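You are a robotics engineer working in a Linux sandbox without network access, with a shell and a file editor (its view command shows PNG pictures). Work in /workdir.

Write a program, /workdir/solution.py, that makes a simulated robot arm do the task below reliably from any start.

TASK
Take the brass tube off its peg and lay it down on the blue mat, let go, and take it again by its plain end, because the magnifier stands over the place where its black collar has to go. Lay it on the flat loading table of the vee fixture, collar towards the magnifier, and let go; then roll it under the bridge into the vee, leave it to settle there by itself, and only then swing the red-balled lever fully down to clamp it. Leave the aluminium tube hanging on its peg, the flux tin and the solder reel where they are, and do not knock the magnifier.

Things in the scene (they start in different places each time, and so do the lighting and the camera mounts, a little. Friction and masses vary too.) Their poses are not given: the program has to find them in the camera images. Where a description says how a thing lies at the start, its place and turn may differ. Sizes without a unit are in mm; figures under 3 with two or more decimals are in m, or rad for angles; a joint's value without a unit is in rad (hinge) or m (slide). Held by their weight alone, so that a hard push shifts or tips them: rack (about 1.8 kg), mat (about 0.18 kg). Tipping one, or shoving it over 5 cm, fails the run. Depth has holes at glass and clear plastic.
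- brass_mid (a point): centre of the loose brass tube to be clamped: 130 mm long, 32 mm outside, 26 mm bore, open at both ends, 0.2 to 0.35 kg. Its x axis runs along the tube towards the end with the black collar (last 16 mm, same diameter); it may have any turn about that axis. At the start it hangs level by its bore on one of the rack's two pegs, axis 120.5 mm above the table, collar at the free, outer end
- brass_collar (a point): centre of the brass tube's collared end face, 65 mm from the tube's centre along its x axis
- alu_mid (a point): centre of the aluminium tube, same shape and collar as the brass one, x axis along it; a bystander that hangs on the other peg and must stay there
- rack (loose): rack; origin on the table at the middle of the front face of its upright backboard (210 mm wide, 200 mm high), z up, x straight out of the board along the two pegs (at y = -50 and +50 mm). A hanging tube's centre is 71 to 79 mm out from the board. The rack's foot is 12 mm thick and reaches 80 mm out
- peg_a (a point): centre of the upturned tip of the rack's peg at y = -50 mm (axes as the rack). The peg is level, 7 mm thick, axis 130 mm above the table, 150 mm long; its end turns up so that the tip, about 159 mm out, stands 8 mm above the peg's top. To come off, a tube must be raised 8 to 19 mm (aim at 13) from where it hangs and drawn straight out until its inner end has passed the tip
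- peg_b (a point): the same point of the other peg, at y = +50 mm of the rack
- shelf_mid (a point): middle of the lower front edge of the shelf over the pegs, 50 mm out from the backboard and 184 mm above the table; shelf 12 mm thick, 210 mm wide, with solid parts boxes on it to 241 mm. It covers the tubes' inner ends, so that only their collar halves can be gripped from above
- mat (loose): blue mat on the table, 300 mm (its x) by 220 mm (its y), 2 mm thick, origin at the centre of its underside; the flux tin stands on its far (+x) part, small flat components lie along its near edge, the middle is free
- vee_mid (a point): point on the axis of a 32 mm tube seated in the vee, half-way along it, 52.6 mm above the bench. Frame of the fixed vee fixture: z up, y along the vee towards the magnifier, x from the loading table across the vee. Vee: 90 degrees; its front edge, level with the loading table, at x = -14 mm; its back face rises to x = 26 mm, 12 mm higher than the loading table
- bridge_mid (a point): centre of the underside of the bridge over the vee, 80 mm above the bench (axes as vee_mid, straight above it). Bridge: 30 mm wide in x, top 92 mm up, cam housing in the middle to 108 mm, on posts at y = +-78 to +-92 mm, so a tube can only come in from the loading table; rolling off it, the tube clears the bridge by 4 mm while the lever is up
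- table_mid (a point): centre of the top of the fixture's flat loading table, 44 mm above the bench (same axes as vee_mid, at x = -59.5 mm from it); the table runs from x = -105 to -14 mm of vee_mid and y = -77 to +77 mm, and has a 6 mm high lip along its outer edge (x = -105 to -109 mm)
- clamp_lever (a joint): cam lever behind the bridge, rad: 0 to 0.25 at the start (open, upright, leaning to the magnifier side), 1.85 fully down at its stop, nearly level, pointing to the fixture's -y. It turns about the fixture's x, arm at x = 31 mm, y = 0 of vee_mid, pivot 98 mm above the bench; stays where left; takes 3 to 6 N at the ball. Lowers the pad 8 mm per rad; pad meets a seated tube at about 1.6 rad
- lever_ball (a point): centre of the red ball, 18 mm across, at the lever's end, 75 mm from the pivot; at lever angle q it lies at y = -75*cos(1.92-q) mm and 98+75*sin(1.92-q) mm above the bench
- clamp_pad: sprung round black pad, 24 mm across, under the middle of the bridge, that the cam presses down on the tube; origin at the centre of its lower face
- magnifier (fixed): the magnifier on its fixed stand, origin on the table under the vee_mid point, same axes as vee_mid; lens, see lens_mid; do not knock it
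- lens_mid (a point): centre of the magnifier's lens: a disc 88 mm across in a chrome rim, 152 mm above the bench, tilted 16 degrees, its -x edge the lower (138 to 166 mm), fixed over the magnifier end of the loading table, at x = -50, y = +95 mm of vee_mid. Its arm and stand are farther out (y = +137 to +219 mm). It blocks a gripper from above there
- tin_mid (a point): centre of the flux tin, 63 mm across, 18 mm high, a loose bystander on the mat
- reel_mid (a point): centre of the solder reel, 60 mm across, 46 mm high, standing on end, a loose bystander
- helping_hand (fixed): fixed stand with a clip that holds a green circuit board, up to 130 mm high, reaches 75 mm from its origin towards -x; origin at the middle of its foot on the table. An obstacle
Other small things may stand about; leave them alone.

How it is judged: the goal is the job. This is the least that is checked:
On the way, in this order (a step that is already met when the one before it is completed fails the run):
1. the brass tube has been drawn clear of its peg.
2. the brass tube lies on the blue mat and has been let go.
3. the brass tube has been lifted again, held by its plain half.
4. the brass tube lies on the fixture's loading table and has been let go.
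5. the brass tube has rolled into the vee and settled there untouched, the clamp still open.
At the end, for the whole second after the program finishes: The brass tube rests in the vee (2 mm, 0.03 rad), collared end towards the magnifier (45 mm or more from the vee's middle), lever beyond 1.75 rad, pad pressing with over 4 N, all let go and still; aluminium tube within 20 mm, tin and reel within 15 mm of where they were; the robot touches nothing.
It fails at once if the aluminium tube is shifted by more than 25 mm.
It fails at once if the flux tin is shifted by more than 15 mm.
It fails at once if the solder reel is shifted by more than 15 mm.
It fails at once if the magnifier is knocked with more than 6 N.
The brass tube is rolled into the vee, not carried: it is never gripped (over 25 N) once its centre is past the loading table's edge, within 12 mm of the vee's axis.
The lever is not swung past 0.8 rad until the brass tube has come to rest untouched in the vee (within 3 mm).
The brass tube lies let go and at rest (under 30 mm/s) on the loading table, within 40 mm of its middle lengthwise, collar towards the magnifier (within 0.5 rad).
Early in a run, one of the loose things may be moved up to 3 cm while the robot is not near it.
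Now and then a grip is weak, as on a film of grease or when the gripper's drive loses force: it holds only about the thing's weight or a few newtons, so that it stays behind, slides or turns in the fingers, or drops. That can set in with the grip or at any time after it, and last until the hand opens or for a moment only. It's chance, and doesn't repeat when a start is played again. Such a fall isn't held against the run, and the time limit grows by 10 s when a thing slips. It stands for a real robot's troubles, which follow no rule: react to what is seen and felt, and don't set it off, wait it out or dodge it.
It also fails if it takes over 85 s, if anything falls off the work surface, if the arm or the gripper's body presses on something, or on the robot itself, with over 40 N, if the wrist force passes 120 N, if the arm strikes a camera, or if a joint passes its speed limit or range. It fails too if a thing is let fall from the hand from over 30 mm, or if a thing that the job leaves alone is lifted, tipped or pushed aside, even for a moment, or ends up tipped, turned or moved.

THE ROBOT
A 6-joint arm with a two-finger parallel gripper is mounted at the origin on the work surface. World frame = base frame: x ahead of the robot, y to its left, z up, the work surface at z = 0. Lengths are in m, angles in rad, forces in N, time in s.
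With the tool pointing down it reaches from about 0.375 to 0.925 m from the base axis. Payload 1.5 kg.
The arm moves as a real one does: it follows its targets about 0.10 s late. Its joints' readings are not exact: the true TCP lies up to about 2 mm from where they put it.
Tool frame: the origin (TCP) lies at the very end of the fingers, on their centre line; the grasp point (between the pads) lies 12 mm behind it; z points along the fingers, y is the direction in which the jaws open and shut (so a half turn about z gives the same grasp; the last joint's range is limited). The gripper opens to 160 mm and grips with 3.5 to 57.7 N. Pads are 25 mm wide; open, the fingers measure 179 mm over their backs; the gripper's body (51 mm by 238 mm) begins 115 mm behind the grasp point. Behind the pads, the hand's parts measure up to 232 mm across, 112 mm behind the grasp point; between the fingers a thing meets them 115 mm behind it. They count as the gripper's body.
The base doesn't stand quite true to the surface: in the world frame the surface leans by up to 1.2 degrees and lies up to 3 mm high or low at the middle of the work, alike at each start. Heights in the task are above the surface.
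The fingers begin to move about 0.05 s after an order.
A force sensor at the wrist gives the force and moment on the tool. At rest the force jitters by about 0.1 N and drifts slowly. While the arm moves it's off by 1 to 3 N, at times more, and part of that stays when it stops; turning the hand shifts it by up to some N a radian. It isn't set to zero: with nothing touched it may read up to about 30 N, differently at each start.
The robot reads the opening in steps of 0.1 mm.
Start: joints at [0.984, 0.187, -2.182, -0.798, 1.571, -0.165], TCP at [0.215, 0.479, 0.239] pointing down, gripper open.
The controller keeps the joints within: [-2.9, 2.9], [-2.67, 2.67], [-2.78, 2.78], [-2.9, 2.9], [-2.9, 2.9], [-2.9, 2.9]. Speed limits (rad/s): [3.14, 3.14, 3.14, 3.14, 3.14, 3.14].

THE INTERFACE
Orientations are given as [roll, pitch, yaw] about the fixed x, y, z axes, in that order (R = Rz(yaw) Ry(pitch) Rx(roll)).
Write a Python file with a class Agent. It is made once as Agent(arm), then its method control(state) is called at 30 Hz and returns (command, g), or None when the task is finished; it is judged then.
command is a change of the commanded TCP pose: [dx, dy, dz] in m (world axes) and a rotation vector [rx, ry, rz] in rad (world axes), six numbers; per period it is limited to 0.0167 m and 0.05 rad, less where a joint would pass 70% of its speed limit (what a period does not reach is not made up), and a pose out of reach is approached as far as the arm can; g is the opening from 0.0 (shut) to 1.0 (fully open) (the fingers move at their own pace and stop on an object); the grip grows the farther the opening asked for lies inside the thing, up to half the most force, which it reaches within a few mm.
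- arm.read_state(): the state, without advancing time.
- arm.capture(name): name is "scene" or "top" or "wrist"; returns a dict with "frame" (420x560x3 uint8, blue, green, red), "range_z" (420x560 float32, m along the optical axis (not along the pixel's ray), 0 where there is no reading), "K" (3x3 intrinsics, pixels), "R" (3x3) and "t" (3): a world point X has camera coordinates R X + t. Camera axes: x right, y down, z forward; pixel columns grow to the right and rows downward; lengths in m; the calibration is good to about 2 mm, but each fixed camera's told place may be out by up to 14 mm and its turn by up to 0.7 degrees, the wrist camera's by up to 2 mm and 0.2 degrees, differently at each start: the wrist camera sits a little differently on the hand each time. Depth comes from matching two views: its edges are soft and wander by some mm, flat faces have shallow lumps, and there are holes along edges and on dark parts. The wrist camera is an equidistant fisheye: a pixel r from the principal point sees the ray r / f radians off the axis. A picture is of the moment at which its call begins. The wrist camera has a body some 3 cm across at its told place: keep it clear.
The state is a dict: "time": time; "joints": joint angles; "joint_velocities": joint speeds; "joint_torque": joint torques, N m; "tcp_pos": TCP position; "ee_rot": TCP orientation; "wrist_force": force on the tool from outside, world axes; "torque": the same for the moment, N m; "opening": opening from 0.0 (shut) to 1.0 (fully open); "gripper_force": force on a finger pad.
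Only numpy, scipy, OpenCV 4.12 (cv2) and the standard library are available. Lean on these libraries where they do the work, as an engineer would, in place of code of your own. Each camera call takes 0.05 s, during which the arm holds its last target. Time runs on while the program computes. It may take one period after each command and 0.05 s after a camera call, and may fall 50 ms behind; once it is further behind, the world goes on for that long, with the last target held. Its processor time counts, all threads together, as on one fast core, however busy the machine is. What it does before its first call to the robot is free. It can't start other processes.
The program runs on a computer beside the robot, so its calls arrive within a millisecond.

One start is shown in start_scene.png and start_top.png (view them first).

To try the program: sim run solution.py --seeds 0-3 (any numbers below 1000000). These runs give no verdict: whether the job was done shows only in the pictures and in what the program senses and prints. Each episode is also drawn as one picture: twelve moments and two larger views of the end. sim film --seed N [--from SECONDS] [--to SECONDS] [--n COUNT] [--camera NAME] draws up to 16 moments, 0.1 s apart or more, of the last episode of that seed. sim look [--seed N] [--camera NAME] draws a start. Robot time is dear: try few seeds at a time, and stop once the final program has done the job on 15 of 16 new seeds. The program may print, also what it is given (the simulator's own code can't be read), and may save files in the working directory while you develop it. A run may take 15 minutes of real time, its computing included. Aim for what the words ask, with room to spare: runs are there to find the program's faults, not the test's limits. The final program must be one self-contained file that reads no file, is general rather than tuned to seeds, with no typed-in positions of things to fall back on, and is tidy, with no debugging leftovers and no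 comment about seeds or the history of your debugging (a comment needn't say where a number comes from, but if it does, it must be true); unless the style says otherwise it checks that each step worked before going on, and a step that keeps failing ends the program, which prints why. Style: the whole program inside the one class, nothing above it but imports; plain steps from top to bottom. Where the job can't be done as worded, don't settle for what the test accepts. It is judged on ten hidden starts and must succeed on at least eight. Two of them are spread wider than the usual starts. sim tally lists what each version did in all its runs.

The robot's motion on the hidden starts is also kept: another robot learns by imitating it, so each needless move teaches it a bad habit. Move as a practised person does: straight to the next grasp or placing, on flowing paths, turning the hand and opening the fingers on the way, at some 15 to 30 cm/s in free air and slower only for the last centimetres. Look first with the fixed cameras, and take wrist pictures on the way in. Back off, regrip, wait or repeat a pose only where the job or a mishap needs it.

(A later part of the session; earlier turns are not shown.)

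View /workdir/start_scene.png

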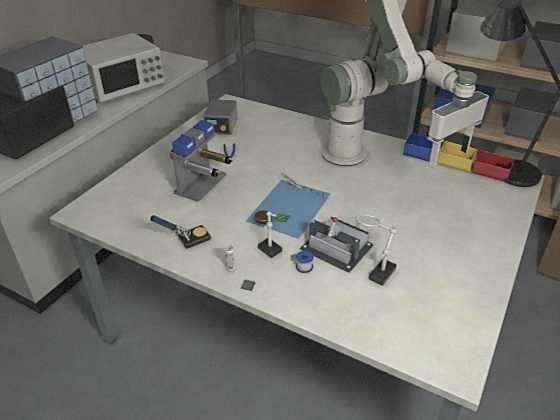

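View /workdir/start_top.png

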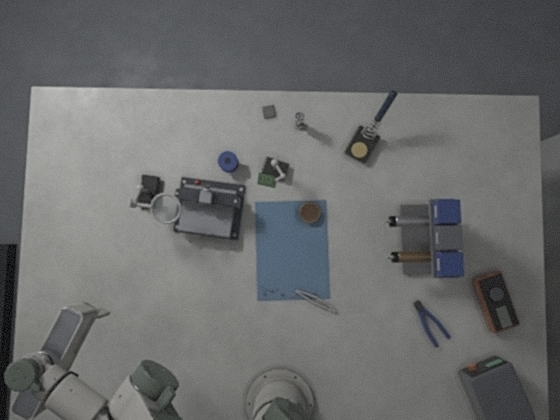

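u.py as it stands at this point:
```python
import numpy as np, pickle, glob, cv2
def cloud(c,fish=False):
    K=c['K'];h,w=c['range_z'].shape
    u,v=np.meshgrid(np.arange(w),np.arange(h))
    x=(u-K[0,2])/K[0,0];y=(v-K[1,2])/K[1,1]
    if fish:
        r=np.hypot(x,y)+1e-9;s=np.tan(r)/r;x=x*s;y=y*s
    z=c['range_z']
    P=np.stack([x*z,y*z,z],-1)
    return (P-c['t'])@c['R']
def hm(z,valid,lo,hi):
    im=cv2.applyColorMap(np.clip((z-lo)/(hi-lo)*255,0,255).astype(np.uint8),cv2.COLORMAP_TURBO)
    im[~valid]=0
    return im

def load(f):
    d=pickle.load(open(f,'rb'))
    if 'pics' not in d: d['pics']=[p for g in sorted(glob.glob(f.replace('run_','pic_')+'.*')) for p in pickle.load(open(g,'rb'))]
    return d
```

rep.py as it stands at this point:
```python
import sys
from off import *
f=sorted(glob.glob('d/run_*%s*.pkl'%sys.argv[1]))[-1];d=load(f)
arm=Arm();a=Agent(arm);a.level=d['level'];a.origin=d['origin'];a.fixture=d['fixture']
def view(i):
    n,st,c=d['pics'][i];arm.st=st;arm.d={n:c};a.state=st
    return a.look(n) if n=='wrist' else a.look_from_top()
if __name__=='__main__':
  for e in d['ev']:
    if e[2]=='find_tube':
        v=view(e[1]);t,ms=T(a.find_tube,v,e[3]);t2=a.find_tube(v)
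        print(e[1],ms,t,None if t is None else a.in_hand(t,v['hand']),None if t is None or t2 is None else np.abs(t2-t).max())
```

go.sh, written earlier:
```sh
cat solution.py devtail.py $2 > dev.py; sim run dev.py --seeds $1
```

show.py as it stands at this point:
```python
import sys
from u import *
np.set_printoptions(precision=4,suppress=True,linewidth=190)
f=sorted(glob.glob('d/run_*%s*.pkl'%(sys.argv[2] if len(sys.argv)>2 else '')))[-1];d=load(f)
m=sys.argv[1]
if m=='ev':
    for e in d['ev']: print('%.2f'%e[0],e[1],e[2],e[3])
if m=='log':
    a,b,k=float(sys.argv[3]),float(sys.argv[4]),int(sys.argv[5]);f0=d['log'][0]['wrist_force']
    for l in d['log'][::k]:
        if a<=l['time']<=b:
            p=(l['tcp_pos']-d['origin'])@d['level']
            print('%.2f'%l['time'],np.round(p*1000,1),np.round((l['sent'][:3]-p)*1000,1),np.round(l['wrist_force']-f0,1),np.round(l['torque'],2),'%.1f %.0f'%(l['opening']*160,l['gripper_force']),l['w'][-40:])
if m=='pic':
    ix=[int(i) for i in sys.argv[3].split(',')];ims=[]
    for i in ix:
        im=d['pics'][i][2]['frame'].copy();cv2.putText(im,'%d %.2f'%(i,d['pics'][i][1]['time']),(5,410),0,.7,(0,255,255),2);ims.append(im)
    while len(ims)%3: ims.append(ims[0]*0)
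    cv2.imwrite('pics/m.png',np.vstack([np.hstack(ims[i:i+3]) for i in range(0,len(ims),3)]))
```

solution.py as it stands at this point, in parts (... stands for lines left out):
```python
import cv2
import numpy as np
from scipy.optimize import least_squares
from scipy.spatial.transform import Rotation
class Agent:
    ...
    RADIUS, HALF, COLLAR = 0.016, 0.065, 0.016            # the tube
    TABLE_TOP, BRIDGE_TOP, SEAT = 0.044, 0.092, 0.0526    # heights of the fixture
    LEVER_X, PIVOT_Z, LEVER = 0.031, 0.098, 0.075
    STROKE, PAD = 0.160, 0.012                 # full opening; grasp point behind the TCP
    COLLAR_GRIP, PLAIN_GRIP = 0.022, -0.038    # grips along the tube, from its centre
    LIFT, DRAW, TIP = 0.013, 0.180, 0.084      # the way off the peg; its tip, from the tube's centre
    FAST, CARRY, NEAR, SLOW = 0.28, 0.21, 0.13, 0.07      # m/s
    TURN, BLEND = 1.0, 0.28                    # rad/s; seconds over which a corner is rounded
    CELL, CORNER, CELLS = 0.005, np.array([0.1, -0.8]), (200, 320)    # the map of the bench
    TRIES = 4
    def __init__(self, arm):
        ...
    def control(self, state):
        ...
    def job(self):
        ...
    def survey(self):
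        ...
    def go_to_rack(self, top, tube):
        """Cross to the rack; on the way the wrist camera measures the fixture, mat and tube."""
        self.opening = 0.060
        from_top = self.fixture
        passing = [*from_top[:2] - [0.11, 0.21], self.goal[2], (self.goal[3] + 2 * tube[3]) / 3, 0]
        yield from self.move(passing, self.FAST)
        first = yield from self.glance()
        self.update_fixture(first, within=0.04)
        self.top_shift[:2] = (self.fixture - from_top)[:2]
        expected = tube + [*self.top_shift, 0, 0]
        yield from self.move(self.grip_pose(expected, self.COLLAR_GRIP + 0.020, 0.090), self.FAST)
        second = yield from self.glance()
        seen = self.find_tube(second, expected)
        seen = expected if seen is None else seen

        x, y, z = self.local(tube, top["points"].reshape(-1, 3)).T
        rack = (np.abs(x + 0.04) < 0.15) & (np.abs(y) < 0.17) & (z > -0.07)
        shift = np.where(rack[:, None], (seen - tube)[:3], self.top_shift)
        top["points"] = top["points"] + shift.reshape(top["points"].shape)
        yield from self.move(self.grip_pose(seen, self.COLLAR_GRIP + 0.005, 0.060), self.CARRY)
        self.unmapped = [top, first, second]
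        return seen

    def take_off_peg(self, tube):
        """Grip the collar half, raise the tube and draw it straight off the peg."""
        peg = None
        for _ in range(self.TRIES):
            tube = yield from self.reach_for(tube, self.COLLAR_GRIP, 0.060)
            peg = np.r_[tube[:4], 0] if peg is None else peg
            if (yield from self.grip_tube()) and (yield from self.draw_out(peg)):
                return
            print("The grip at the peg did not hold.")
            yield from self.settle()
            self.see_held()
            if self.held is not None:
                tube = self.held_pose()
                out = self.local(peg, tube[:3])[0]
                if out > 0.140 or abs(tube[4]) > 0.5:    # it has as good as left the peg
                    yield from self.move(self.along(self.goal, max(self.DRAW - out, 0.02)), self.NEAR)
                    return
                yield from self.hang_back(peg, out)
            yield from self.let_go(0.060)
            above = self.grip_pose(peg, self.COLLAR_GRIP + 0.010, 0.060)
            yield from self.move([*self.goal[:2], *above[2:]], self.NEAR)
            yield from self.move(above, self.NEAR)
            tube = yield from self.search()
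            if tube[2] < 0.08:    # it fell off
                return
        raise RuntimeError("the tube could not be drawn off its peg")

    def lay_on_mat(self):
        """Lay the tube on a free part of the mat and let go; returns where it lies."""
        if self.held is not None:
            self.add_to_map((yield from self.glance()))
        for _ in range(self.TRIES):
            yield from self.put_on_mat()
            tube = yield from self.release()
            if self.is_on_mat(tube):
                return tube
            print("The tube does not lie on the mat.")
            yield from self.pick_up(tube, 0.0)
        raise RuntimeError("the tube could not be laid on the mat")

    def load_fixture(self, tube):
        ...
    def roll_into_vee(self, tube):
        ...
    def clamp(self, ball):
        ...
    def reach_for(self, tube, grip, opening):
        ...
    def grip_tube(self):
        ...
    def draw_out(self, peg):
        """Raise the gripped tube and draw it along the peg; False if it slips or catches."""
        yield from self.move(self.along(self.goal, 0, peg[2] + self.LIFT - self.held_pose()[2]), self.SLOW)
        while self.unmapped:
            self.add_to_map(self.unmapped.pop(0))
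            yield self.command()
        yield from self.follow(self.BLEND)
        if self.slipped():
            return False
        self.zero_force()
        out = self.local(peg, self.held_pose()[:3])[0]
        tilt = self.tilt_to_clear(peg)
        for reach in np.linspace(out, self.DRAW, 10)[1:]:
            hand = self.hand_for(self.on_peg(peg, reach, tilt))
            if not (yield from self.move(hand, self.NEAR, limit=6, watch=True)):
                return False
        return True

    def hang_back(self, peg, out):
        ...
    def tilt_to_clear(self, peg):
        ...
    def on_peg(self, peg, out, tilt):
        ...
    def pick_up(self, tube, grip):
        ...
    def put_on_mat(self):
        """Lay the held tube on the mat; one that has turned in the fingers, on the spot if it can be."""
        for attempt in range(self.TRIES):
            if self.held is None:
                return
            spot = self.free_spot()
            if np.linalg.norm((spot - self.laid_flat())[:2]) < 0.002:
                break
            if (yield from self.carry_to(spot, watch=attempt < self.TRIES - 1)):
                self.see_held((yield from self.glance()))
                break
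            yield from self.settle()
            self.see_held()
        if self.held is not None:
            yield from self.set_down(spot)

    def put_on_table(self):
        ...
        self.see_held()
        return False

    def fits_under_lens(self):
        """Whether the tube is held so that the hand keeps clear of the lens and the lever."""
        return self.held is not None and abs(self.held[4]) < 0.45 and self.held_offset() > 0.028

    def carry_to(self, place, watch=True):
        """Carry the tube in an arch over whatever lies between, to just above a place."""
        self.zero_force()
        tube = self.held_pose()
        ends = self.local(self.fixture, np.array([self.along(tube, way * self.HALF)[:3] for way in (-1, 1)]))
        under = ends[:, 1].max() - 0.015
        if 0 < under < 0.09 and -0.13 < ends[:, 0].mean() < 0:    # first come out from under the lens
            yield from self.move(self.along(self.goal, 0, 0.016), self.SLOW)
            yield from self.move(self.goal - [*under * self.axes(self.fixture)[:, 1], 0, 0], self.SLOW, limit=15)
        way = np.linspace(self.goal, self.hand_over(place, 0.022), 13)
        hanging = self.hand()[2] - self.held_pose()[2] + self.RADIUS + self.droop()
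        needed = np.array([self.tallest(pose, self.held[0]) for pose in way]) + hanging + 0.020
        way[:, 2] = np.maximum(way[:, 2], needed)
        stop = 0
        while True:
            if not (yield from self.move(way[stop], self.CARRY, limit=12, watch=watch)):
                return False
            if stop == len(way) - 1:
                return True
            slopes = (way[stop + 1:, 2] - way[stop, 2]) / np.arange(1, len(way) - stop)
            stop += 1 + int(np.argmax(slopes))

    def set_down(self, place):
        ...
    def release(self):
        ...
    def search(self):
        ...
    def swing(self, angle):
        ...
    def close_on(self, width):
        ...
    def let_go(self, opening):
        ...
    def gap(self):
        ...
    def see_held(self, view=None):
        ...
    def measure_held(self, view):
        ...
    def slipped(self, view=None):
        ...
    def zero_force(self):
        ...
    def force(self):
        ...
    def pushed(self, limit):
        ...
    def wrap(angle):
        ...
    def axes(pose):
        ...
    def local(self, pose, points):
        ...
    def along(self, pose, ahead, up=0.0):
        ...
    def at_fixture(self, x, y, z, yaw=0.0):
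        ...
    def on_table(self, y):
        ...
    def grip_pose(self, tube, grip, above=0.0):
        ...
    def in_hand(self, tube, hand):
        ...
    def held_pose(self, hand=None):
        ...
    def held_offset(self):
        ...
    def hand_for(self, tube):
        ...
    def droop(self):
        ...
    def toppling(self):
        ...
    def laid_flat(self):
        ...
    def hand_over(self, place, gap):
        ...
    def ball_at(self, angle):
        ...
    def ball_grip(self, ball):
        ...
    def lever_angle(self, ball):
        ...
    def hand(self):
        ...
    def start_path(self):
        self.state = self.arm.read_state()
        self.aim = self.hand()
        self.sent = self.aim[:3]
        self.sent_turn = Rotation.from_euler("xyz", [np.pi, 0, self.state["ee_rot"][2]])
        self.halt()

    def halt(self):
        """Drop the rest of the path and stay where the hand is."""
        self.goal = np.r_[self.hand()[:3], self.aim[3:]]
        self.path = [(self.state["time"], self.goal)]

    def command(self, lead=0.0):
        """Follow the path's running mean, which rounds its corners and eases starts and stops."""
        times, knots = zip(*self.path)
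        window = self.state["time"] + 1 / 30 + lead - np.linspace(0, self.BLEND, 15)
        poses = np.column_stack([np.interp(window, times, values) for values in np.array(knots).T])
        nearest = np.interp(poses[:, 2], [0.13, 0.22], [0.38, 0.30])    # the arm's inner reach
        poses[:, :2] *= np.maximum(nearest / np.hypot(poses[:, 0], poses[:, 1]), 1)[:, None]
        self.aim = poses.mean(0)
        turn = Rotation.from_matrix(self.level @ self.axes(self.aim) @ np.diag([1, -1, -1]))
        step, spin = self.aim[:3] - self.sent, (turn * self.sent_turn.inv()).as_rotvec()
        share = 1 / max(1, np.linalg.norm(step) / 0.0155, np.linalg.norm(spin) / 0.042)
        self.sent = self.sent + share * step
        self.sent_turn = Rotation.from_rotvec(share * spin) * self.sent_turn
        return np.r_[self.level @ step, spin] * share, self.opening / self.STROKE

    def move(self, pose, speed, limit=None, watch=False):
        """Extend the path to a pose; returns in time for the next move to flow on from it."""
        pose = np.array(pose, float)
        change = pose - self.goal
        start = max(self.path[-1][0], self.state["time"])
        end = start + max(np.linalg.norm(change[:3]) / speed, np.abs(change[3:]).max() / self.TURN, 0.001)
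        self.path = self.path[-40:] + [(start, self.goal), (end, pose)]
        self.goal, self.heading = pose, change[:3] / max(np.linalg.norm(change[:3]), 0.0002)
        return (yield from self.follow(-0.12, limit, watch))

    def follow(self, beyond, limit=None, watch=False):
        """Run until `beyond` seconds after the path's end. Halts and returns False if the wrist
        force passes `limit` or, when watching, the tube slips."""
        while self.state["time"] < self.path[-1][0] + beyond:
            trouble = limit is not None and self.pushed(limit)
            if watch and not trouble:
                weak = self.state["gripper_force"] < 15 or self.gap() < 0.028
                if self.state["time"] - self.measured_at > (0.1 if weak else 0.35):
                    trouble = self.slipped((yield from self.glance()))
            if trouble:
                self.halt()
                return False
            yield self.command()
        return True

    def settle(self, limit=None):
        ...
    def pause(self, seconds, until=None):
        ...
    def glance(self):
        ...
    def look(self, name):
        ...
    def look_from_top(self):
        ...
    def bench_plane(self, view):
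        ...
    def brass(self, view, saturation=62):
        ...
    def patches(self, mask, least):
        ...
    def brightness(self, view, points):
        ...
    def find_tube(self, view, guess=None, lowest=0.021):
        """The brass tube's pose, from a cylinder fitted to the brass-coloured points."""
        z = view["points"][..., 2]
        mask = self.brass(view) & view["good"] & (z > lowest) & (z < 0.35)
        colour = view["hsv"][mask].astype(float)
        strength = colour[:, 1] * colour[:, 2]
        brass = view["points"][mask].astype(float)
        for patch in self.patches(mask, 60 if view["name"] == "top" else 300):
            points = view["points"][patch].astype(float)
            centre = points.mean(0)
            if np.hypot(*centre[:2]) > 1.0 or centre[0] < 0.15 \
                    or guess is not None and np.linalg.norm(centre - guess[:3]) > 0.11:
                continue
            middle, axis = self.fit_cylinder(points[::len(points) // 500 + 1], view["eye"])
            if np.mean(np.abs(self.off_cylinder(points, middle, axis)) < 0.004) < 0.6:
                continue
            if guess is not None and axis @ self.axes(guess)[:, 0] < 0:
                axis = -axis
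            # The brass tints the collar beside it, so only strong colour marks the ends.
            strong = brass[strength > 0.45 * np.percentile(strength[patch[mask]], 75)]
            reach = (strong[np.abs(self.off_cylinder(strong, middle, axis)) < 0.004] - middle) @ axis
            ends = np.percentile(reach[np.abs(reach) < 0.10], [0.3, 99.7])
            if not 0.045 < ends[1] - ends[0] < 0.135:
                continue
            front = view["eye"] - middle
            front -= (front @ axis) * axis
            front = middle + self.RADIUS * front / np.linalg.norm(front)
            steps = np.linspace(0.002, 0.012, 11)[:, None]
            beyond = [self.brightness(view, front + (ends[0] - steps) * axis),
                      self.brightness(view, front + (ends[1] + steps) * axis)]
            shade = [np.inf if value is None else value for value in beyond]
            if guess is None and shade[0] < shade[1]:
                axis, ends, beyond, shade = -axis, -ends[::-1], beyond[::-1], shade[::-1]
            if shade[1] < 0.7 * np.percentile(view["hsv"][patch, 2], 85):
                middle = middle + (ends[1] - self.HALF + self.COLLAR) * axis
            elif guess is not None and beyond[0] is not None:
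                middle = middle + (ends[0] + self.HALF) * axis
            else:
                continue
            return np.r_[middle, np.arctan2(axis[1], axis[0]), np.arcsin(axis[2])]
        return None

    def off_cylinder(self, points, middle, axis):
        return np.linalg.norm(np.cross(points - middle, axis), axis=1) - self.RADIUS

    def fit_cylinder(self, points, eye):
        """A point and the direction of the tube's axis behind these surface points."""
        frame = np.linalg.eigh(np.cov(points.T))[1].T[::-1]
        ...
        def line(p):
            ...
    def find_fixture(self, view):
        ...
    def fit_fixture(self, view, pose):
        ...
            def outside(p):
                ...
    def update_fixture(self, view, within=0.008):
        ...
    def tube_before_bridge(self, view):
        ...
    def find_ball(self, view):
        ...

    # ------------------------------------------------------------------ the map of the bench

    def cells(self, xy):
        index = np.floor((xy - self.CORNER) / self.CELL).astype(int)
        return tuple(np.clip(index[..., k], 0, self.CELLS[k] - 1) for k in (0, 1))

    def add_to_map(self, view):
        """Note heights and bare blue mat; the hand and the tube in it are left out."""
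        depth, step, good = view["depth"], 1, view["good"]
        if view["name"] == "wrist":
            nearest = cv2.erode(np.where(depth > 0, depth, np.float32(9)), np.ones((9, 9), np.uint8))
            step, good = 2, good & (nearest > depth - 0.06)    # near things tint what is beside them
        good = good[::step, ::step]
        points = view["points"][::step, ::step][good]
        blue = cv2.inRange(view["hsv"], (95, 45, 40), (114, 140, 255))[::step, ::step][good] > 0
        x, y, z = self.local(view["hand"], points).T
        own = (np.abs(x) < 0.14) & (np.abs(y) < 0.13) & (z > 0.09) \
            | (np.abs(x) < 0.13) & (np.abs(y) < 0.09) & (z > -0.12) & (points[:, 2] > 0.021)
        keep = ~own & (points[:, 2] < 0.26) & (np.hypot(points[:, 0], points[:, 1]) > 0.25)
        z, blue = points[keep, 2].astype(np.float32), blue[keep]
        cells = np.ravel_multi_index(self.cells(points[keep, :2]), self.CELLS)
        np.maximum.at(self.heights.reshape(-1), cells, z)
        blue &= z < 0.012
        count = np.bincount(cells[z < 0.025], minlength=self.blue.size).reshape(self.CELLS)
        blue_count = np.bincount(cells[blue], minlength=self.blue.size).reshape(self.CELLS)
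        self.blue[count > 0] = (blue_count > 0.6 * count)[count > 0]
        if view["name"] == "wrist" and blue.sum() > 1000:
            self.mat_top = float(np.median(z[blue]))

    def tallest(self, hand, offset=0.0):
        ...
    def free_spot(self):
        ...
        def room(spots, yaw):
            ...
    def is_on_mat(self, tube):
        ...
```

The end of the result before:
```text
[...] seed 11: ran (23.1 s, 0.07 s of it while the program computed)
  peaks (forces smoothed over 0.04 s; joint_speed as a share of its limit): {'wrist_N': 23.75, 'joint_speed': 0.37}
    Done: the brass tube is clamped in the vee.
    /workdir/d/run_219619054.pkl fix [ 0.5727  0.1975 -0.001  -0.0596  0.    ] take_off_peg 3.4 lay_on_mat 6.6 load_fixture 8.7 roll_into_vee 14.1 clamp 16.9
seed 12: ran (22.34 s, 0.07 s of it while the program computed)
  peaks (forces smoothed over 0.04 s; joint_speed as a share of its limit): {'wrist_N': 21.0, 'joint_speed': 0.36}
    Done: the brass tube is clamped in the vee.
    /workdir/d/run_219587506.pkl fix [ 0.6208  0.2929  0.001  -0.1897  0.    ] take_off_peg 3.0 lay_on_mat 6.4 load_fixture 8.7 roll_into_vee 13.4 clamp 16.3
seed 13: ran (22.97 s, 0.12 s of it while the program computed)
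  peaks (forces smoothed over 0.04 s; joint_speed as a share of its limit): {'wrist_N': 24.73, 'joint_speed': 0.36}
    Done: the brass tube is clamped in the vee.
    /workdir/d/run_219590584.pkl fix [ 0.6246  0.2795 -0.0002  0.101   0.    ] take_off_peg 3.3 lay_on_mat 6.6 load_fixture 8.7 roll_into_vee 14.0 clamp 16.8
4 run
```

```bash
cd /workdir; python3 show.py log 595517 5 10.3 3; cat > sp.py <<'E'
import sys
from u import *
ims=[]
for f in sorted(glob.glob('d/run_*'))[-int(sys.argv[1]):]:
    d=pickle.load(open(f,'rb'));t=np.array([l['time'] for l in d['log']]);p=np.array([l['tcp_pos'] for l in d['log']])
    v=np.linalg.norm(np.diff(p,axis=0),axis=1)/np.diff(t);im=np.full((260,1500,3),255,np.uint8);S=1500/max(t[-1],24)
    for y in(.1,.2,.3): cv2.line(im,(0,int(250-y*700)),(1500,int(250-y*700)),(220,220,220))
    for s in range(0,int(t[-1]),2): cv2.putText(im,str(s),(int(s*S),12),0,.4,(0,0,0))
    F=np.array([l['wrist_force'] for l in d['log']]);F=np.linalg.norm(F-F[0],axis=1)/100
    for y,c in((np.r_[0,v],(200,0,0)),(p[:,2],(0,150,0)),(np.array([l['opening'] for l in d['log']])*.16,(150,150,150)),(F,(0,0,220))):
        cv2.polylines(im,[np.c_[t*S,250-y*700].astype(np.int32)],False,c,1,cv2.LINE_AA)
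    ims.append(im)
cv2.imwrite('pics/m.png',np.vstack(ims))
E
python3 sp.py 4
```

View /workdir/pics/m.png

```text
5.06 [ 629.9 -262.5  123.8] [-1.  -1.  -0.4] [ 0.1  0.1 -1.9] [0.24 0.03 0.12] 31.7 29 take_off_peg/draw_out/move/follow
5.21 [ 629.7 -262.4  124.8] [-0.7  2.9 -1.4] [-0.6 -0.  -3.5] [0.24 0.08 0.11] 31.7 29 take_off_peg/draw_out/move/follow
5.31 [ 629.4 -260.8  124.6] [-0.3  9.7 -1. ] [-0.4 -1.  -3.6] [0.09 0.09 0.11] 31.7 29 take_off_peg/draw_out/move/follow
5.41 [ 629.7 -252.8  124.7] [-0.4 13.9 -0.9] [ 0.4 -0.5 -3.5] [0.16 0.05 0.13] 31.7 29 take_off_peg/draw_out/move/follow
5.51 [ 629.9 -240.3  124.7] [ 0.1 20.9 -0.1] [ 0.3 -0.5 -1.7] [0.15 0.07 0.13] 31.7 29 take_off_peg/draw_out/move/follow
5.66 [ 631.  -220.6  125.9] [-0.5 14.1 -0.1] [ 0.8  0.4 -2.1] [ 0.12 -0.02  0.13] 31.7 29 take_off_peg/draw_out/move/follow
5.76 [ 631.4 -207.5  126.9] [-0.4 13.8  0.7] [-1.8  0.9 -2.7] [0.13 0.05 0.13] 31.7 29 take_off_peg/draw_out/move/follow
5.86 [ 631.8 -194.7  128.6] [-0.2 13.8  1.6] [-0.9  0.1 -3.5] [0.01 0.08 0.12] 31.7 29 take_off_peg/draw_out/move/follow
5.96 [ 632.3 -182.   131. ] [-0.  19.9  4.1] [-0.3  0.3 -2.4] [-0.03  0.08  0.13] 31.7 29 take_off_peg/draw_out/move/follow
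6.11 [ 633.3 -163.7  135.8] [-0.5 14.   3.3] [-1.1 -0.3 -2.6] [-0.11  0.    0.11] 31.7 29 take_off_peg/draw_out/move/follow
6.21 [ 633.4 -150.8  139.6] [-0.2 13.2  4.2] [-1.1  0.9 -1.7] [-0.08  0.04  0.13] 31.7 29 take_off_peg/draw_out/move/follow
6.31 [ 634.  -138.9  144.2] [-0.3 13.5  4. ] [-0.6 -0.3 -3.1] [-0.2   0.09  0.14] 31.7 29 take_off_peg/draw_out/move/follow
6.41 [ 634.6 -127.1  149. ] [-0.2 20.2  5.3] [-0.3  0.9 -3. ] [-0.26  0.09  0.12] 31.7 29 take_off_peg/draw_out/move/follow
6.61 [ 635.  -102.2  156.6] [-0.6 11.   3.6] [-1.9 -1.1 -3.8] [-0.3   0.25  0.18] 31.7 29 y_on_mat/put_on_mat/carry_to/move/follow
6.71 [634.9 -91.5 160. ] [-6.6  5.8  4.2] [-0.5  0.2 -3.8] [-0.33  0.11  0.14] 31.7 29 y_on_mat/put_on_mat/carry_to/move/follow
6.81 [630.9 -84.4 164.7] [-15.7   0.3   1.9] [ 2.   1.3 -1.4] [-0.08 -0.07  0.11] 31.7 29 y_on_mat/put_on_mat/carry_to/move/follow
6.96 [609.3 -82.3 168.8] [-23.8  -0.9  -4.2] [-4.4  0.2 -0.8] [-0.19  0.57  0.22] 31.7 29 y_on_mat/put_on_mat/carry_to/move/follow
7.06 [592.4 -82.7 168.4] [-25.4  -0.1 -11. ] [-2.  -0.7 -0.2] [-0.3   0.24  0.16] 31.7 29 y_on_mat/put_on_mat/carry_to/move/follow
7.16 [572.7 -81.  162.6] [-22.4  -1.3 -16.4] [-0.7  0.3 -2.1] [-0.    0.19  0.16] 31.7 29 y_on_mat/put_on_mat/carry_to/move/follow
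7.26 [555.8 -80.9 152.6] [-21.   -1.  -20.5] [-0.8  0.  -3.5] [-0.04  0.1   0.15] 31.7 29 y_on_mat/put_on_mat/carry_to/move/follow
7.41 [531.7 -80.2 131.3] [ 6.7 -0.9  6.1] [-1.  -0.1 -0. ] [-0.12  0.05  0.15] 31.7 29 lay_on_mat/put_on_mat/settle/follow
7.51 [526.6 -75.7 128.1] [11.8 -5.4  9.3] [ -4.8   2.2 -10.4] [0.34 0.63 0.17] 31.7 29 lay_on_mat/put_on_mat/settle/follow
7.61 [545.5 -81.7 144.5] [-7.1  0.6 -7.1] [ 3.3 -2.5  2.6] [-0.2  -0.47  0.1 ] 31.7 29 lay_on_mat/put_on_mat/settle/follow
7.71 [539.8 -79.4 139.9] [-1.4 -1.7 -2.5] [-1.6  1.5 -4.1] [0.12 0.22 0.16] 31.7 29 lay_on_mat/put_on_mat/settle/follow
7.86 [538.7 -79.2 138.6] [-1.7 -2.  -2.7] [-0.   0.4 -3.1] [0.05 0.05 0.14] 31.7 29 y_on_mat/put_on_mat/carry_to/move/follow
7.96 [539.  -79.8 138.4] [-8.3 -1.4 -8.6] [ 0.6 -0.3 -2.3] [ 0.03 -0.03  0.13] 31.7 29 y_on_mat/put_on_mat/carry_to/move/follow
8.06 [535.2 -80.2 134.3] [-15.8  -1.2 -15.6] [ 1.  -0.6 -2.6] [ 0.04 -0.06  0.12] 31.7 29 y_on_mat/put_on_mat/carry_to/move/follow
8.16 [524.8 -80.  124. ] [-20.2  -1.6 -19.9] [ 0.3  0.1 -1.6] [ 0.07 -0.01  0.13] 31.7 29 y_on_mat/put_on_mat/carry_to/move/follow
8.31 [501.3 -79.7 100.7] [-19.1  -2.3 -18.7] [-1.2 -1.3 -4.9] [0.11 0.13 0.14] 31.7 29 y_on_mat/put_on_mat/carry_to/move/follow
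8.41 [489.4 -80.2  88.4] [-29.6  -2.  -28.4] [ 1.7  0.9 -1.4] [ 0.2  -0.25  0.14] 31.7 29 y_on_mat/put_on_mat/set_down/move/follow
8.56 [465.6 -80.   65.1] [-16.9  -2.3 -17.9] [-0.7  1.5 -1.2] [0.24 0.16 0.14] 31.7 29 y_on_mat/put_on_mat/set_down/move/follow
8.66 [453.6 -80.9  51.3] [-11.1  -1.1 -14.2] [-2.5 -1.  -3.1] [0.15 0.32 0.13] 31.7 29 y_on_mat/put_on_mat/set_down/move/follow
8.76 [445.3 -79.9  39.3] [-4.2 -1.5 -9.9] [-1.8 -0.4 -2.7] [0.23 0.2  0.13] 31.7 29 lay_on_mat/put_on_mat/set_down/follow
8.86 [443.2 -79.7  31. ] [-2.2 -1.  -8.4] [-1.2  0.1 -3.4] [0.28 0.13 0.13] 31.7 29 lay_on_mat/put_on_mat/set_down/follow
8.96 [443.2 -79.9  24.7] [-2.2 -0.3 -6.9] [-0.6  0.2 -3.4] [0.23 0.09 0.15] 31.7 29 lay_on_mat/put_on_mat/set_down/follow
9.06 [442.8 -79.4  19.6] [-1.8 -0.6 -4.3] [-0.2 -0.3 -3.2] [0.25 0.07 0.14] 31.7 29 y_on_mat/put_on_mat/set_down/move/follow
9.16 [442.4 -78.9  16.8] [-1.4 -1.1 -2.5] [-0.6 -0.1 -3.4] [0.25 0.08 0.14] 31.7 29 y_on_mat/put_on_mat/set_down/move/follow
9.26 [442.4 -78.9  16. ] [-1.5 -1.1 -3.1] [-0.6 -0.3 -3.5] [0.25 0.08 0.13] 31.7 29 y_on_mat/put_on_mat/set_down/move/follow
9.36 [442.7 -78.9  15.2] [-1.8 -1.1 -4.4] [-0.  -0.6 -3.2] [0.23 0.06 0.13] 31.7 29 y_on_mat/put_on_mat/set_down/move/follow
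9.46 [442.5 -78.8  13.1] [-1.5 -1.1 -4.5] [-0.6 -0.2 -3.1] [0.25 0.07 0.13] 31.7 29 on_mat/put_on_mat/set_down/settle/follow
9.56 [442.1 -78.7  10.5] [-1.2 -1.3 -3.8] [-0.3 -0.4 -3. ] [0.24 0.06 0.14] 31.7 29 on_mat/put_on_mat/set_down/settle/follow
9.66 [441.9 -78.6   8.2] [-0.9 -1.4 -2.7] [-0.   0.1 -3.6] [0.25 0.07 0.14] 31.7 29 on_mat/put_on_mat/set_down/settle/follow
9.76 [442.4 -78.9   7.4] [-0.  0.  0.] [-1.3  0.2  2.3] [0.24 0.26 0.13] 31.7 29 lay_on_mat/release/let_go/pause
9.91 [442.6 -78.5   7.3] [-0.2 -0.4  0.2] [-0.9  0.  -1.3] [0.16 0.1  0.13] 36.0 0 lay_on_mat/release/let_go/pause
10.01 [444.  -77.8   9.1] [-1.7 -1.1 -0.4] [-0.1  0.4  0.3] [0.19 0.03 0.15] 47.9 0 lay_on_mat/release/move/follow
10.11 [443.4 -77.6   9.3] [-1.  -1.3  4.9] [-0.6  0.7 -0.5] [0.2  0.08 0.15] 49.7 0 lay_on_mat/release/move/follow
10.26 [443.3 -77.6  18.3] [-0.8 -1.9 11.6] [-0.7  0.1  1.4] [0.19 0.16 0.13] 50.0 0 ad_fixture/pick_up/reach_for/move/follow
```

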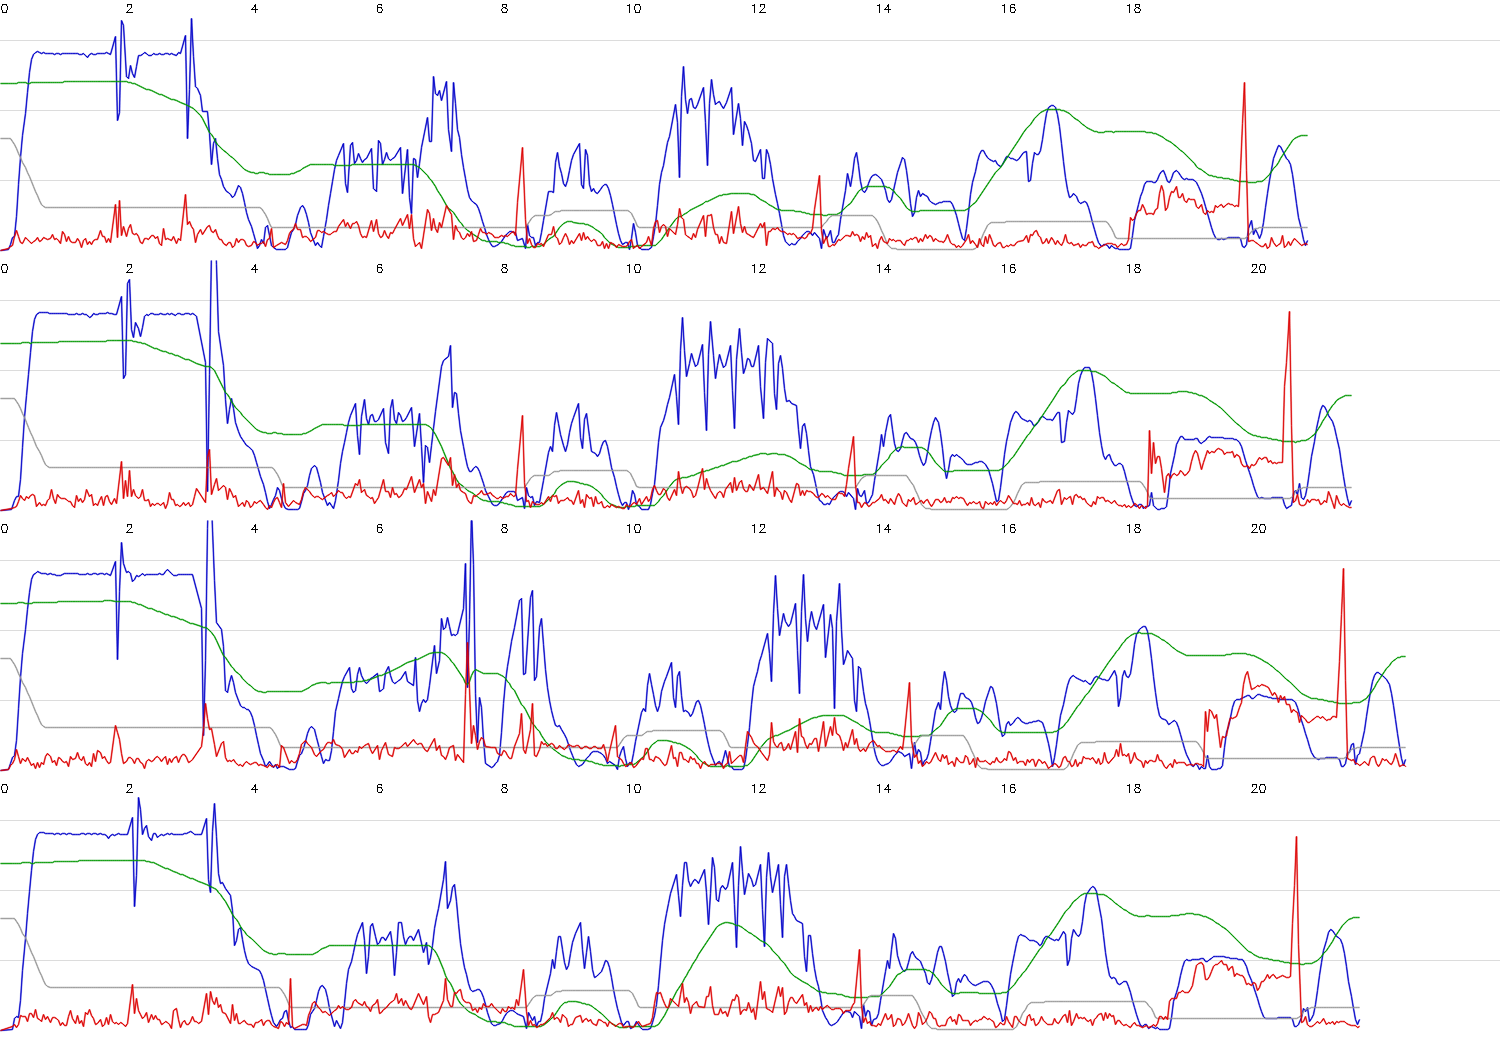

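```bash
cd /workdir; python3 show.py ev 595517 | sed -n 6,26p; python3 show.py pic 595517 8,9,10,11,12,13
```

View /workdir/pics/m.png

```text
3.51 4 find_tube [ 0.6281 -0.2859  0.1214  1.532   0.0032]
4.59 5 find_tube [ 0.6296 -0.286   0.1214  1.5234  0.0053]
4.59 5 measure_held [-0.0234 -0.0005  0.0094 -0.0091  0.0056]
5.11 6 find_tube [ 0.6293 -0.286   0.133   1.5201  0.0137]
5.11 6 measure_held [-0.0235 -0.0003  0.0092 -0.0121  0.0137]
5.56 7 find_tube [ 0.6295 -0.264   0.1331  1.5306  0.0448]
5.56 7 measure_held [-0.0234 -0.0003  0.0092 -0.01    0.0126]
6.01 8 find_tube [ 0.632  -0.2066  0.1368  1.5329  0.1522]
6.01 8 measure_held [-0.0236 -0.0003  0.0092 -0.011   0.0099]
6.46 9 find_tube [ 0.6343 -0.1519  0.1522  1.5313  0.2583]
6.46 9 measure_held [-0.0233 -0.0004  0.0092 -0.0105  0.009 ]
6.58 10 free_spot [ 0.4425 -0.1025  0.0186  1.6081  0.    ]
6.92 11 find_tube [ 0.6239 -0.1079  0.1703  1.5431  0.2607]
6.92 11 measure_held [-0.0234 -0.0004  0.0093 -0.0066  0.0122]
7.38 12 find_tube [ 0.5462 -0.0971  0.1515  1.5703  0.1516]
7.38 12 measure_held [-0.0152 -0.0003  0.0093 -0.0088  0.0124]
7.38 12 halt [ 0.5384 -0.0811  0.1374  1.5856  0.1162]
7.83 13 find_tube None
7.83 13 measure_held [-0.0152 -0.0003  0.0093 -0.0088  0.0124]
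7.83 13 free_spot [ 0.4425 -0.0975  0.0186  1.6313  0.    ]
8.28 14 find_tube [ 0.5165 -0.0944  0.1231  1.59    0.0924]
```

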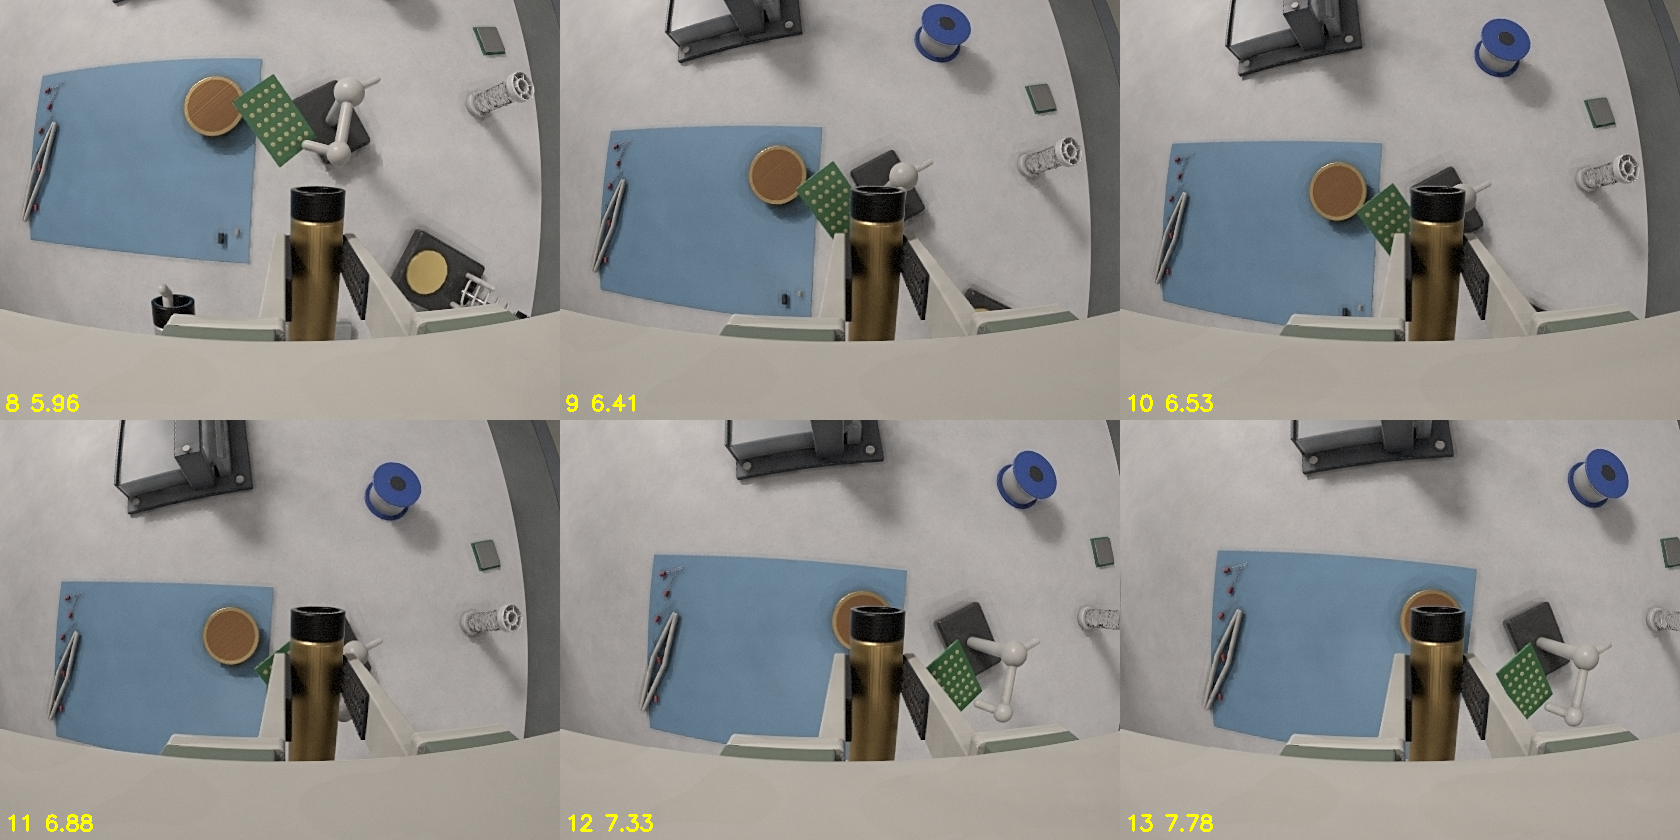

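```bash
cd /workdir; cat > e6.py <<'E'
exec(open('ed.py').read())
a=s.index('            # The brass tints');b=s.index('            steps = np.linspace(0.002')
s=s[:a]+'''            facing = view["eye"] - middle
            facing -= (facing @ axis) * axis
            facing /= np.linalg.norm(facing)
            # Colours bleed at edges, so only strong colour on the side facing the camera marks the ends.
            strong = brass[strength > 0.45 * np.percentile(strength[patch[mask]], 75)]
            strong = strong[(np.abs(self.off_cylinder(strong, middle, axis)) < 0.004)
                            & (np.abs((strong - middle) @ np.cross(axis, facing)) < 0.012)]
            ends = self.extent((strong - middle) @ axis)
            if not 0.040 < ends[1] - ends[0] < 0.135:
                continue
            front = middle + self.RADIUS * facing
'''+s[b:]
rep('''    def off_cylinder(''','''    def extent(self, values):
        """The ends of the stretch that these values fill densely."""
        counts, edges = np.histogram(values, np.arange(-0.10, 0.101, 0.004))
        if not counts.any():
            return np.zeros(2)
        dense = np.flatnonzero(counts >= 0.4 * np.median(counts[counts > 0]))
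        inside = (values > edges[dense[0]] - 0.004) & (values < edges[dense[-1] + 1] + 0.004)
        return np.percentile(values[inside], [0.3, 99.7])

    def off_cylinder(''')
# map building moves out of the approach
a=s.index('\n        x, y, z = self.local(tube, top["points"]');b=s.index('    def take_off_peg')
s=s[:a]+'''        self.mapping = self.draw_map(top, tube, seen, [first, second])
        yield from self.move(self.grip_pose(seen, self.COLLAR_GRIP + 0.005, 0.060), self.CARRY)
        return seen

'''+s[b:]
rep('''        while self.unmapped:
            self.add_to_map(self.unmapped.pop(0))
            yield self.command()
''','''        for _ in self.mapping:
            yield self.command()
''')
rep('''    def add_to_map(''','''    def draw_map(self, top, tube_from_top, tube, views):
        """Fill the map a piece per period, with the top picture's rack put where the wrist camera saw it."""
        x, y, z = cv2.split(cv2.transform(top["points"] - tube_from_top[:3].astype(np.float32),
                                          self.axes(tube_from_top).T))
        rack = (np.abs(x + 0.04) < 0.15) & (np.abs(y) < 0.17) & (z > -0.07)
        top["points"][rack] += (tube - tube_from_top)[:3] - self.top_shift
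        top["points"] += self.top_shift.astype(np.float32)
        for view in [top, *views]:
            yield
            self.add_to_map(view)

    def add_to_map(''')
rep('''        self.goal = np.r_[self.hand()[:3], self.aim[3:]]
''','''        self.goal = np.r_[self.hand()[:3], self.aim[3:]] if yielding else self.aim
''')
rep('''    def halt(self):
        """Drop the rest of the path and stay where the hand is."""''','''    def halt(self, yielding=True):
        """Drop the rest of the path; stay where the hand is if yielding, else where it was sent."""''')
a=s.index('            trouble = limit is not None');b=s.index('            yield self.command()\n        return True')
s=s[:a]+'''            if limit is not None and self.pushed(limit):
                self.halt()
                return False
            weak = self.state["gripper_force"] < 15 or self.gap() < 0.028
            if watch and self.state["time"] > self.measured_at + (0.1 if weak else watch):
                if self.slipped((yield from self.glance())):
                    self.halt(yielding=False)
                    return False
'''+s[b:]
rep('''        force passes `limit` or, when watching, the tube slips."""''','''        force passes `limit`, or if the tube is seen to slip in pictures taken every `watch` seconds."""''')
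rep('limit=None, watch=False)','limit=None, watch=0.0)')
rep('limit=6, watch=True','limit=6, watch=0.4')
rep('def carry_to(self, place, watch=True)','def carry_to(self, place, watch=0.5)')
rep('watch=attempt < self.TRIES - 1','watch=0.5 * (attempt < self.TRIES - 1)')
rep('''        times, knots = zip(*self.path)
''','''        late = max(self.state["time"] - self.commanded_at - 0.09, 0)    # time lost computing is not made up
        self.path = [(time + late, knot) for time, knot in self.path]
        self.commanded_at = self.state["time"]
        times, knots = zip(*self.path)
''')
rep('''        self.aim = self.hand()
''','''        self.aim, self.commanded_at = self.hand(), np.inf
''')
rep('''        if self.held is not None:
            self.add_to_map((yield from self.glance()))
''','''        if self.held is not None:
            view = yield from self.glance()
            self.see_held(view)
            self.add_to_map(view)
''')
open('solution.py','w').write(s)
E
python3 e6.py; python3 rep.py 595517 | cut -c1-120 | head -30
cat > fault.py <<'E'
import os,glob as _g
def _init(s,arm,_o=Agent.__init__):
    _o(s,arm);s.t0=None;s.over=False
    for f in sorted(_g.glob('/workdir/tok/*')):
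        try: os.remove(f)
        except OSError: continue
        p=os.path.basename(f).split('+');s.FAULT=(p[0],float(p[1]),p[2]);print('FAULT',s.FAULT);break
def inject(s,r,st,w):
    name,delay,mode=s.FAULT
    if s.over or name not in s.marks or st['time']<s.marks[name]+delay: return r
    if s.t0 is None: s.t0=st['time'];print('inject at %.2f'%s.t0)
    if r[1]*.16>.025 or mode=='moment' and st['time']>s.t0+.3 or mode=='drop' and st['time']>s.t0+.4: s.over=True;return r
    return r[0],(.040 if mode=='drop' else .0172 if name=='swing' else .0318)/.16
Agent.__init__=_init;Agent.inject=inject
E
mkdir -p tok; cd tok; touch draw_out+0.9+weak lay_on_mat+0.3+weak put_on_table+0.8+weak lay_on_mat+0.5+drop; cd ..;  rm d/run_* d/pic_*; sh go.sh 14-17 fault.py
```

```text
1 24 [ 0.6129 -0.2808  0.1203  1.4642 -0.0007] [-0.5279 -0.6731 -0.124   0.05    0.0057] 0.0
3 50 [ 0.7421 -0.2134  0.013  -0.7212  0.0134] [-0.009  -0.1722 -0.1965 -0.05    3.1177] 0.0
4 20 [ 0.6281 -0.2858  0.1214  1.532   0.0032] [-0.0388 -0.0031 -0.0639  0.05    0.0046] 0.0
5 17 [ 0.6296 -0.286   0.1214  1.5234  0.0053] [-0.0234 -0.0005  0.0094 -0.0091  0.0056] 0.0
6 18 [ 0.6293 -0.2859  0.133   1.5201  0.0137] [-0.0234 -0.0003  0.0092 -0.0121  0.0137] 5.551115123125783e-17
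7 16 [ 0.6295 -0.264   0.1331  1.5306  0.0448] [-0.0234 -0.0003  0.0092 -0.01    0.0126] 0.0
8 18 [ 0.632  -0.2066  0.1368  1.5329  0.1522] [-0.0235 -0.0003  0.0092 -0.011   0.0099] 0.0
9 15 [ 0.6343 -0.1519  0.1522  1.5313  0.2583] [-0.0233 -0.0004  0.0092 -0.0105  0.009 ] 0.0
11 22 [ 0.6239 -0.1079  0.1703  1.5431  0.2607] [-0.0234 -0.0004  0.0093 -0.0066  0.0122] 1.3877787807814457e-17
12 21 [ 0.5462 -0.1053  0.1502  1.5703  0.1516] [-0.0236 -0.0002  0.0092 -0.0088  0.0124] 0.0
13 22 [ 0.5392 -0.1036  0.1452  1.5766  0.1268] [-0.0235 -0.0004  0.0093 -0.009   0.0098] 0.0
14 21 [ 0.5167 -0.1043  0.1222  1.59    0.0924] [-0.0235 -0.0003  0.0093 -0.0119  0.009 ] 1.3877787807814457e-17
15 23 [ 0.4907 -0.1042  0.0964  1.6049  0.0645] [-0.0235 -0.0002  0.0092 -0.0122  0.0123] 0.0
16 22 [ 0.4444 -0.1025  0.0168  1.6331  0.0045] [-0.0236 -0.0003  0.0094 -0.0104  0.0058] 0.0
17 21 [ 0.4451 -0.1027  0.0169  1.6331  0.0049] [-0.0251  0.      0.0054 -0.0106  0.0048] 0.0
18 22 [ 0.4447 -0.1032  0.0171  1.6306  0.0023] [-0.003   0.0009 -0.0262 -0.011   0.0032] 0.0
19 24 [ 0.4456 -0.1031  0.0171  1.6451  0.0017] [ 0.0386 -0.0001  0.01    0.0145  0.002 ] 0.0
20 23 [ 0.4453 -0.0948  0.0445  1.6381 -0.0071] [ 0.0386 -0.      0.0097  0.01   -0.0054] 0.0
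21 27 [ 0.4453 -0.0077  0.0697  1.6564 -0.0065] [ 0.0387 -0.0001  0.0096  0.0131 -0.0066] 0.0
22 24 [ 0.4448  0.0849  0.0879  1.6709 -0.0057] [ 0.0387 -0.0001  0.0097  0.0139 -0.0057] 0.0
23 24 [ 0.4448  0.1098  0.0897  1.6744 -0.0028] [ 0.0387 -0.0001  0.0097  0.0126 -0.0057] 0.0
24 24 [ 0.4448  0.1763  0.0873  1.683  -0.0052] [ 0.0387 -0.0001  0.0097  0.011  -0.0057] 0.0
25 24 [ 0.4436  0.2151  0.0599  1.6879 -0.0003] [ 0.0386 -0.      0.01    0.0112 -0.0005] 0.0
26 25 [0.4454 0.2155 0.0599 1.6886 0.0012] [ 0.0388 -0.002   0.0068  0.0105  0.0012] 0.0
seed 14: ran (28.43 s)
  peaks (forces smoothed over 0.04 s; joint_speed as a share of its limit): {'wrist_N': 24.63, 'joint_speed': 0.38}
  printed:
    FAULT ('draw_out', 0.9, 'weak')
    inject at 5.15
    The grip at the peg did not hold.
    Done: the brass tube is clamped in the vee.
    /workdir/d/run_219743249.pkl fix [0.5199 0.2743 0.0002 0.0683 0.    ] take_off_peg 2.9 lay_on_mat 12.4 load_fixture 14.8 roll_into_vee 19.3 clamp 22.2
seed 15: ran (29.98 s, 0.12 s of it while the program computed)
  peaks (forces smoothed over 0.04 s; joint_speed as a share of its limit): {'wrist_N': 18.35, 'joint_speed': 0.28}
  printed:
    FAULT ('lay_on_mat', 0.3, 'weak')
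    The grip at the peg did not hold.
    The grip at the peg did not hold.
    The grip at the peg did not hold.
    The grip at the peg did not hold.
    Stopped: the tube could not be drawn off its peg.
    /workdir/d/run_219769780.pkl fix [0.5596 0.2869 0.0001 0.1189 0.    ] take_off_peg 2.9
seed 16: ran (22.99 s, 0.31 s of it while the program computed)
  peaks (forces smoothed over 0.04 s; joint_speed as a share of its limit): {'wrist_N': 24.22, 'joint_speed': 0.38}
  printed:
    FAULT ('lay_on_mat', 0.5, 'drop')
    inject at 7.01
    Done: the brass tube is clamped in the vee.
    /workdir/d/run_219734502.pkl fix [ 0.4274  0.3553 -0.0003 -0.161   0.    ] take_off_peg 3.3 lay_on_mat 6.5 load_fixture 8.0 roll_into_vee 13.8 clamp 16.7
seed 17: ran (39.73 s, 0.18 s of it while the program computed)
  peaks (forces smoothed over 0.04 s; joint_speed as a share of its limit): {'wrist_N': 36.66, 'joint_speed': 0.38}
  printed:
    FAULT ('put_on_table', 0.8, 'weak')
    inject at 11.48
    The grip on the plain half did not hold.
    The tube has not rolled into the vee.
    The tube has not rolled into the vee.
    The tube has not rolled into the vee.
    The tube has not rolled into the vee.
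    Stopped: the tube does not settle in the vee.
    /workdir/d/run_219764616.pkl fix [ 0.4821  0.1216 -0.0011  0.1867  0.    ] take_off_peg 3.5 lay_on_mat 6.8 load_fixture 9.1 roll_into_vee 26.8
seed 14 drawn, picture: /workdir/pics/film_39_14.png
seed 15 drawn, picture: /workdir/pics/film_39_15.png
seed 16 drawn, picture: /workdir/pics/film_39_16.png
seed 17 drawn, picture: /workdir/pics/film_39_17.png
4 run
```

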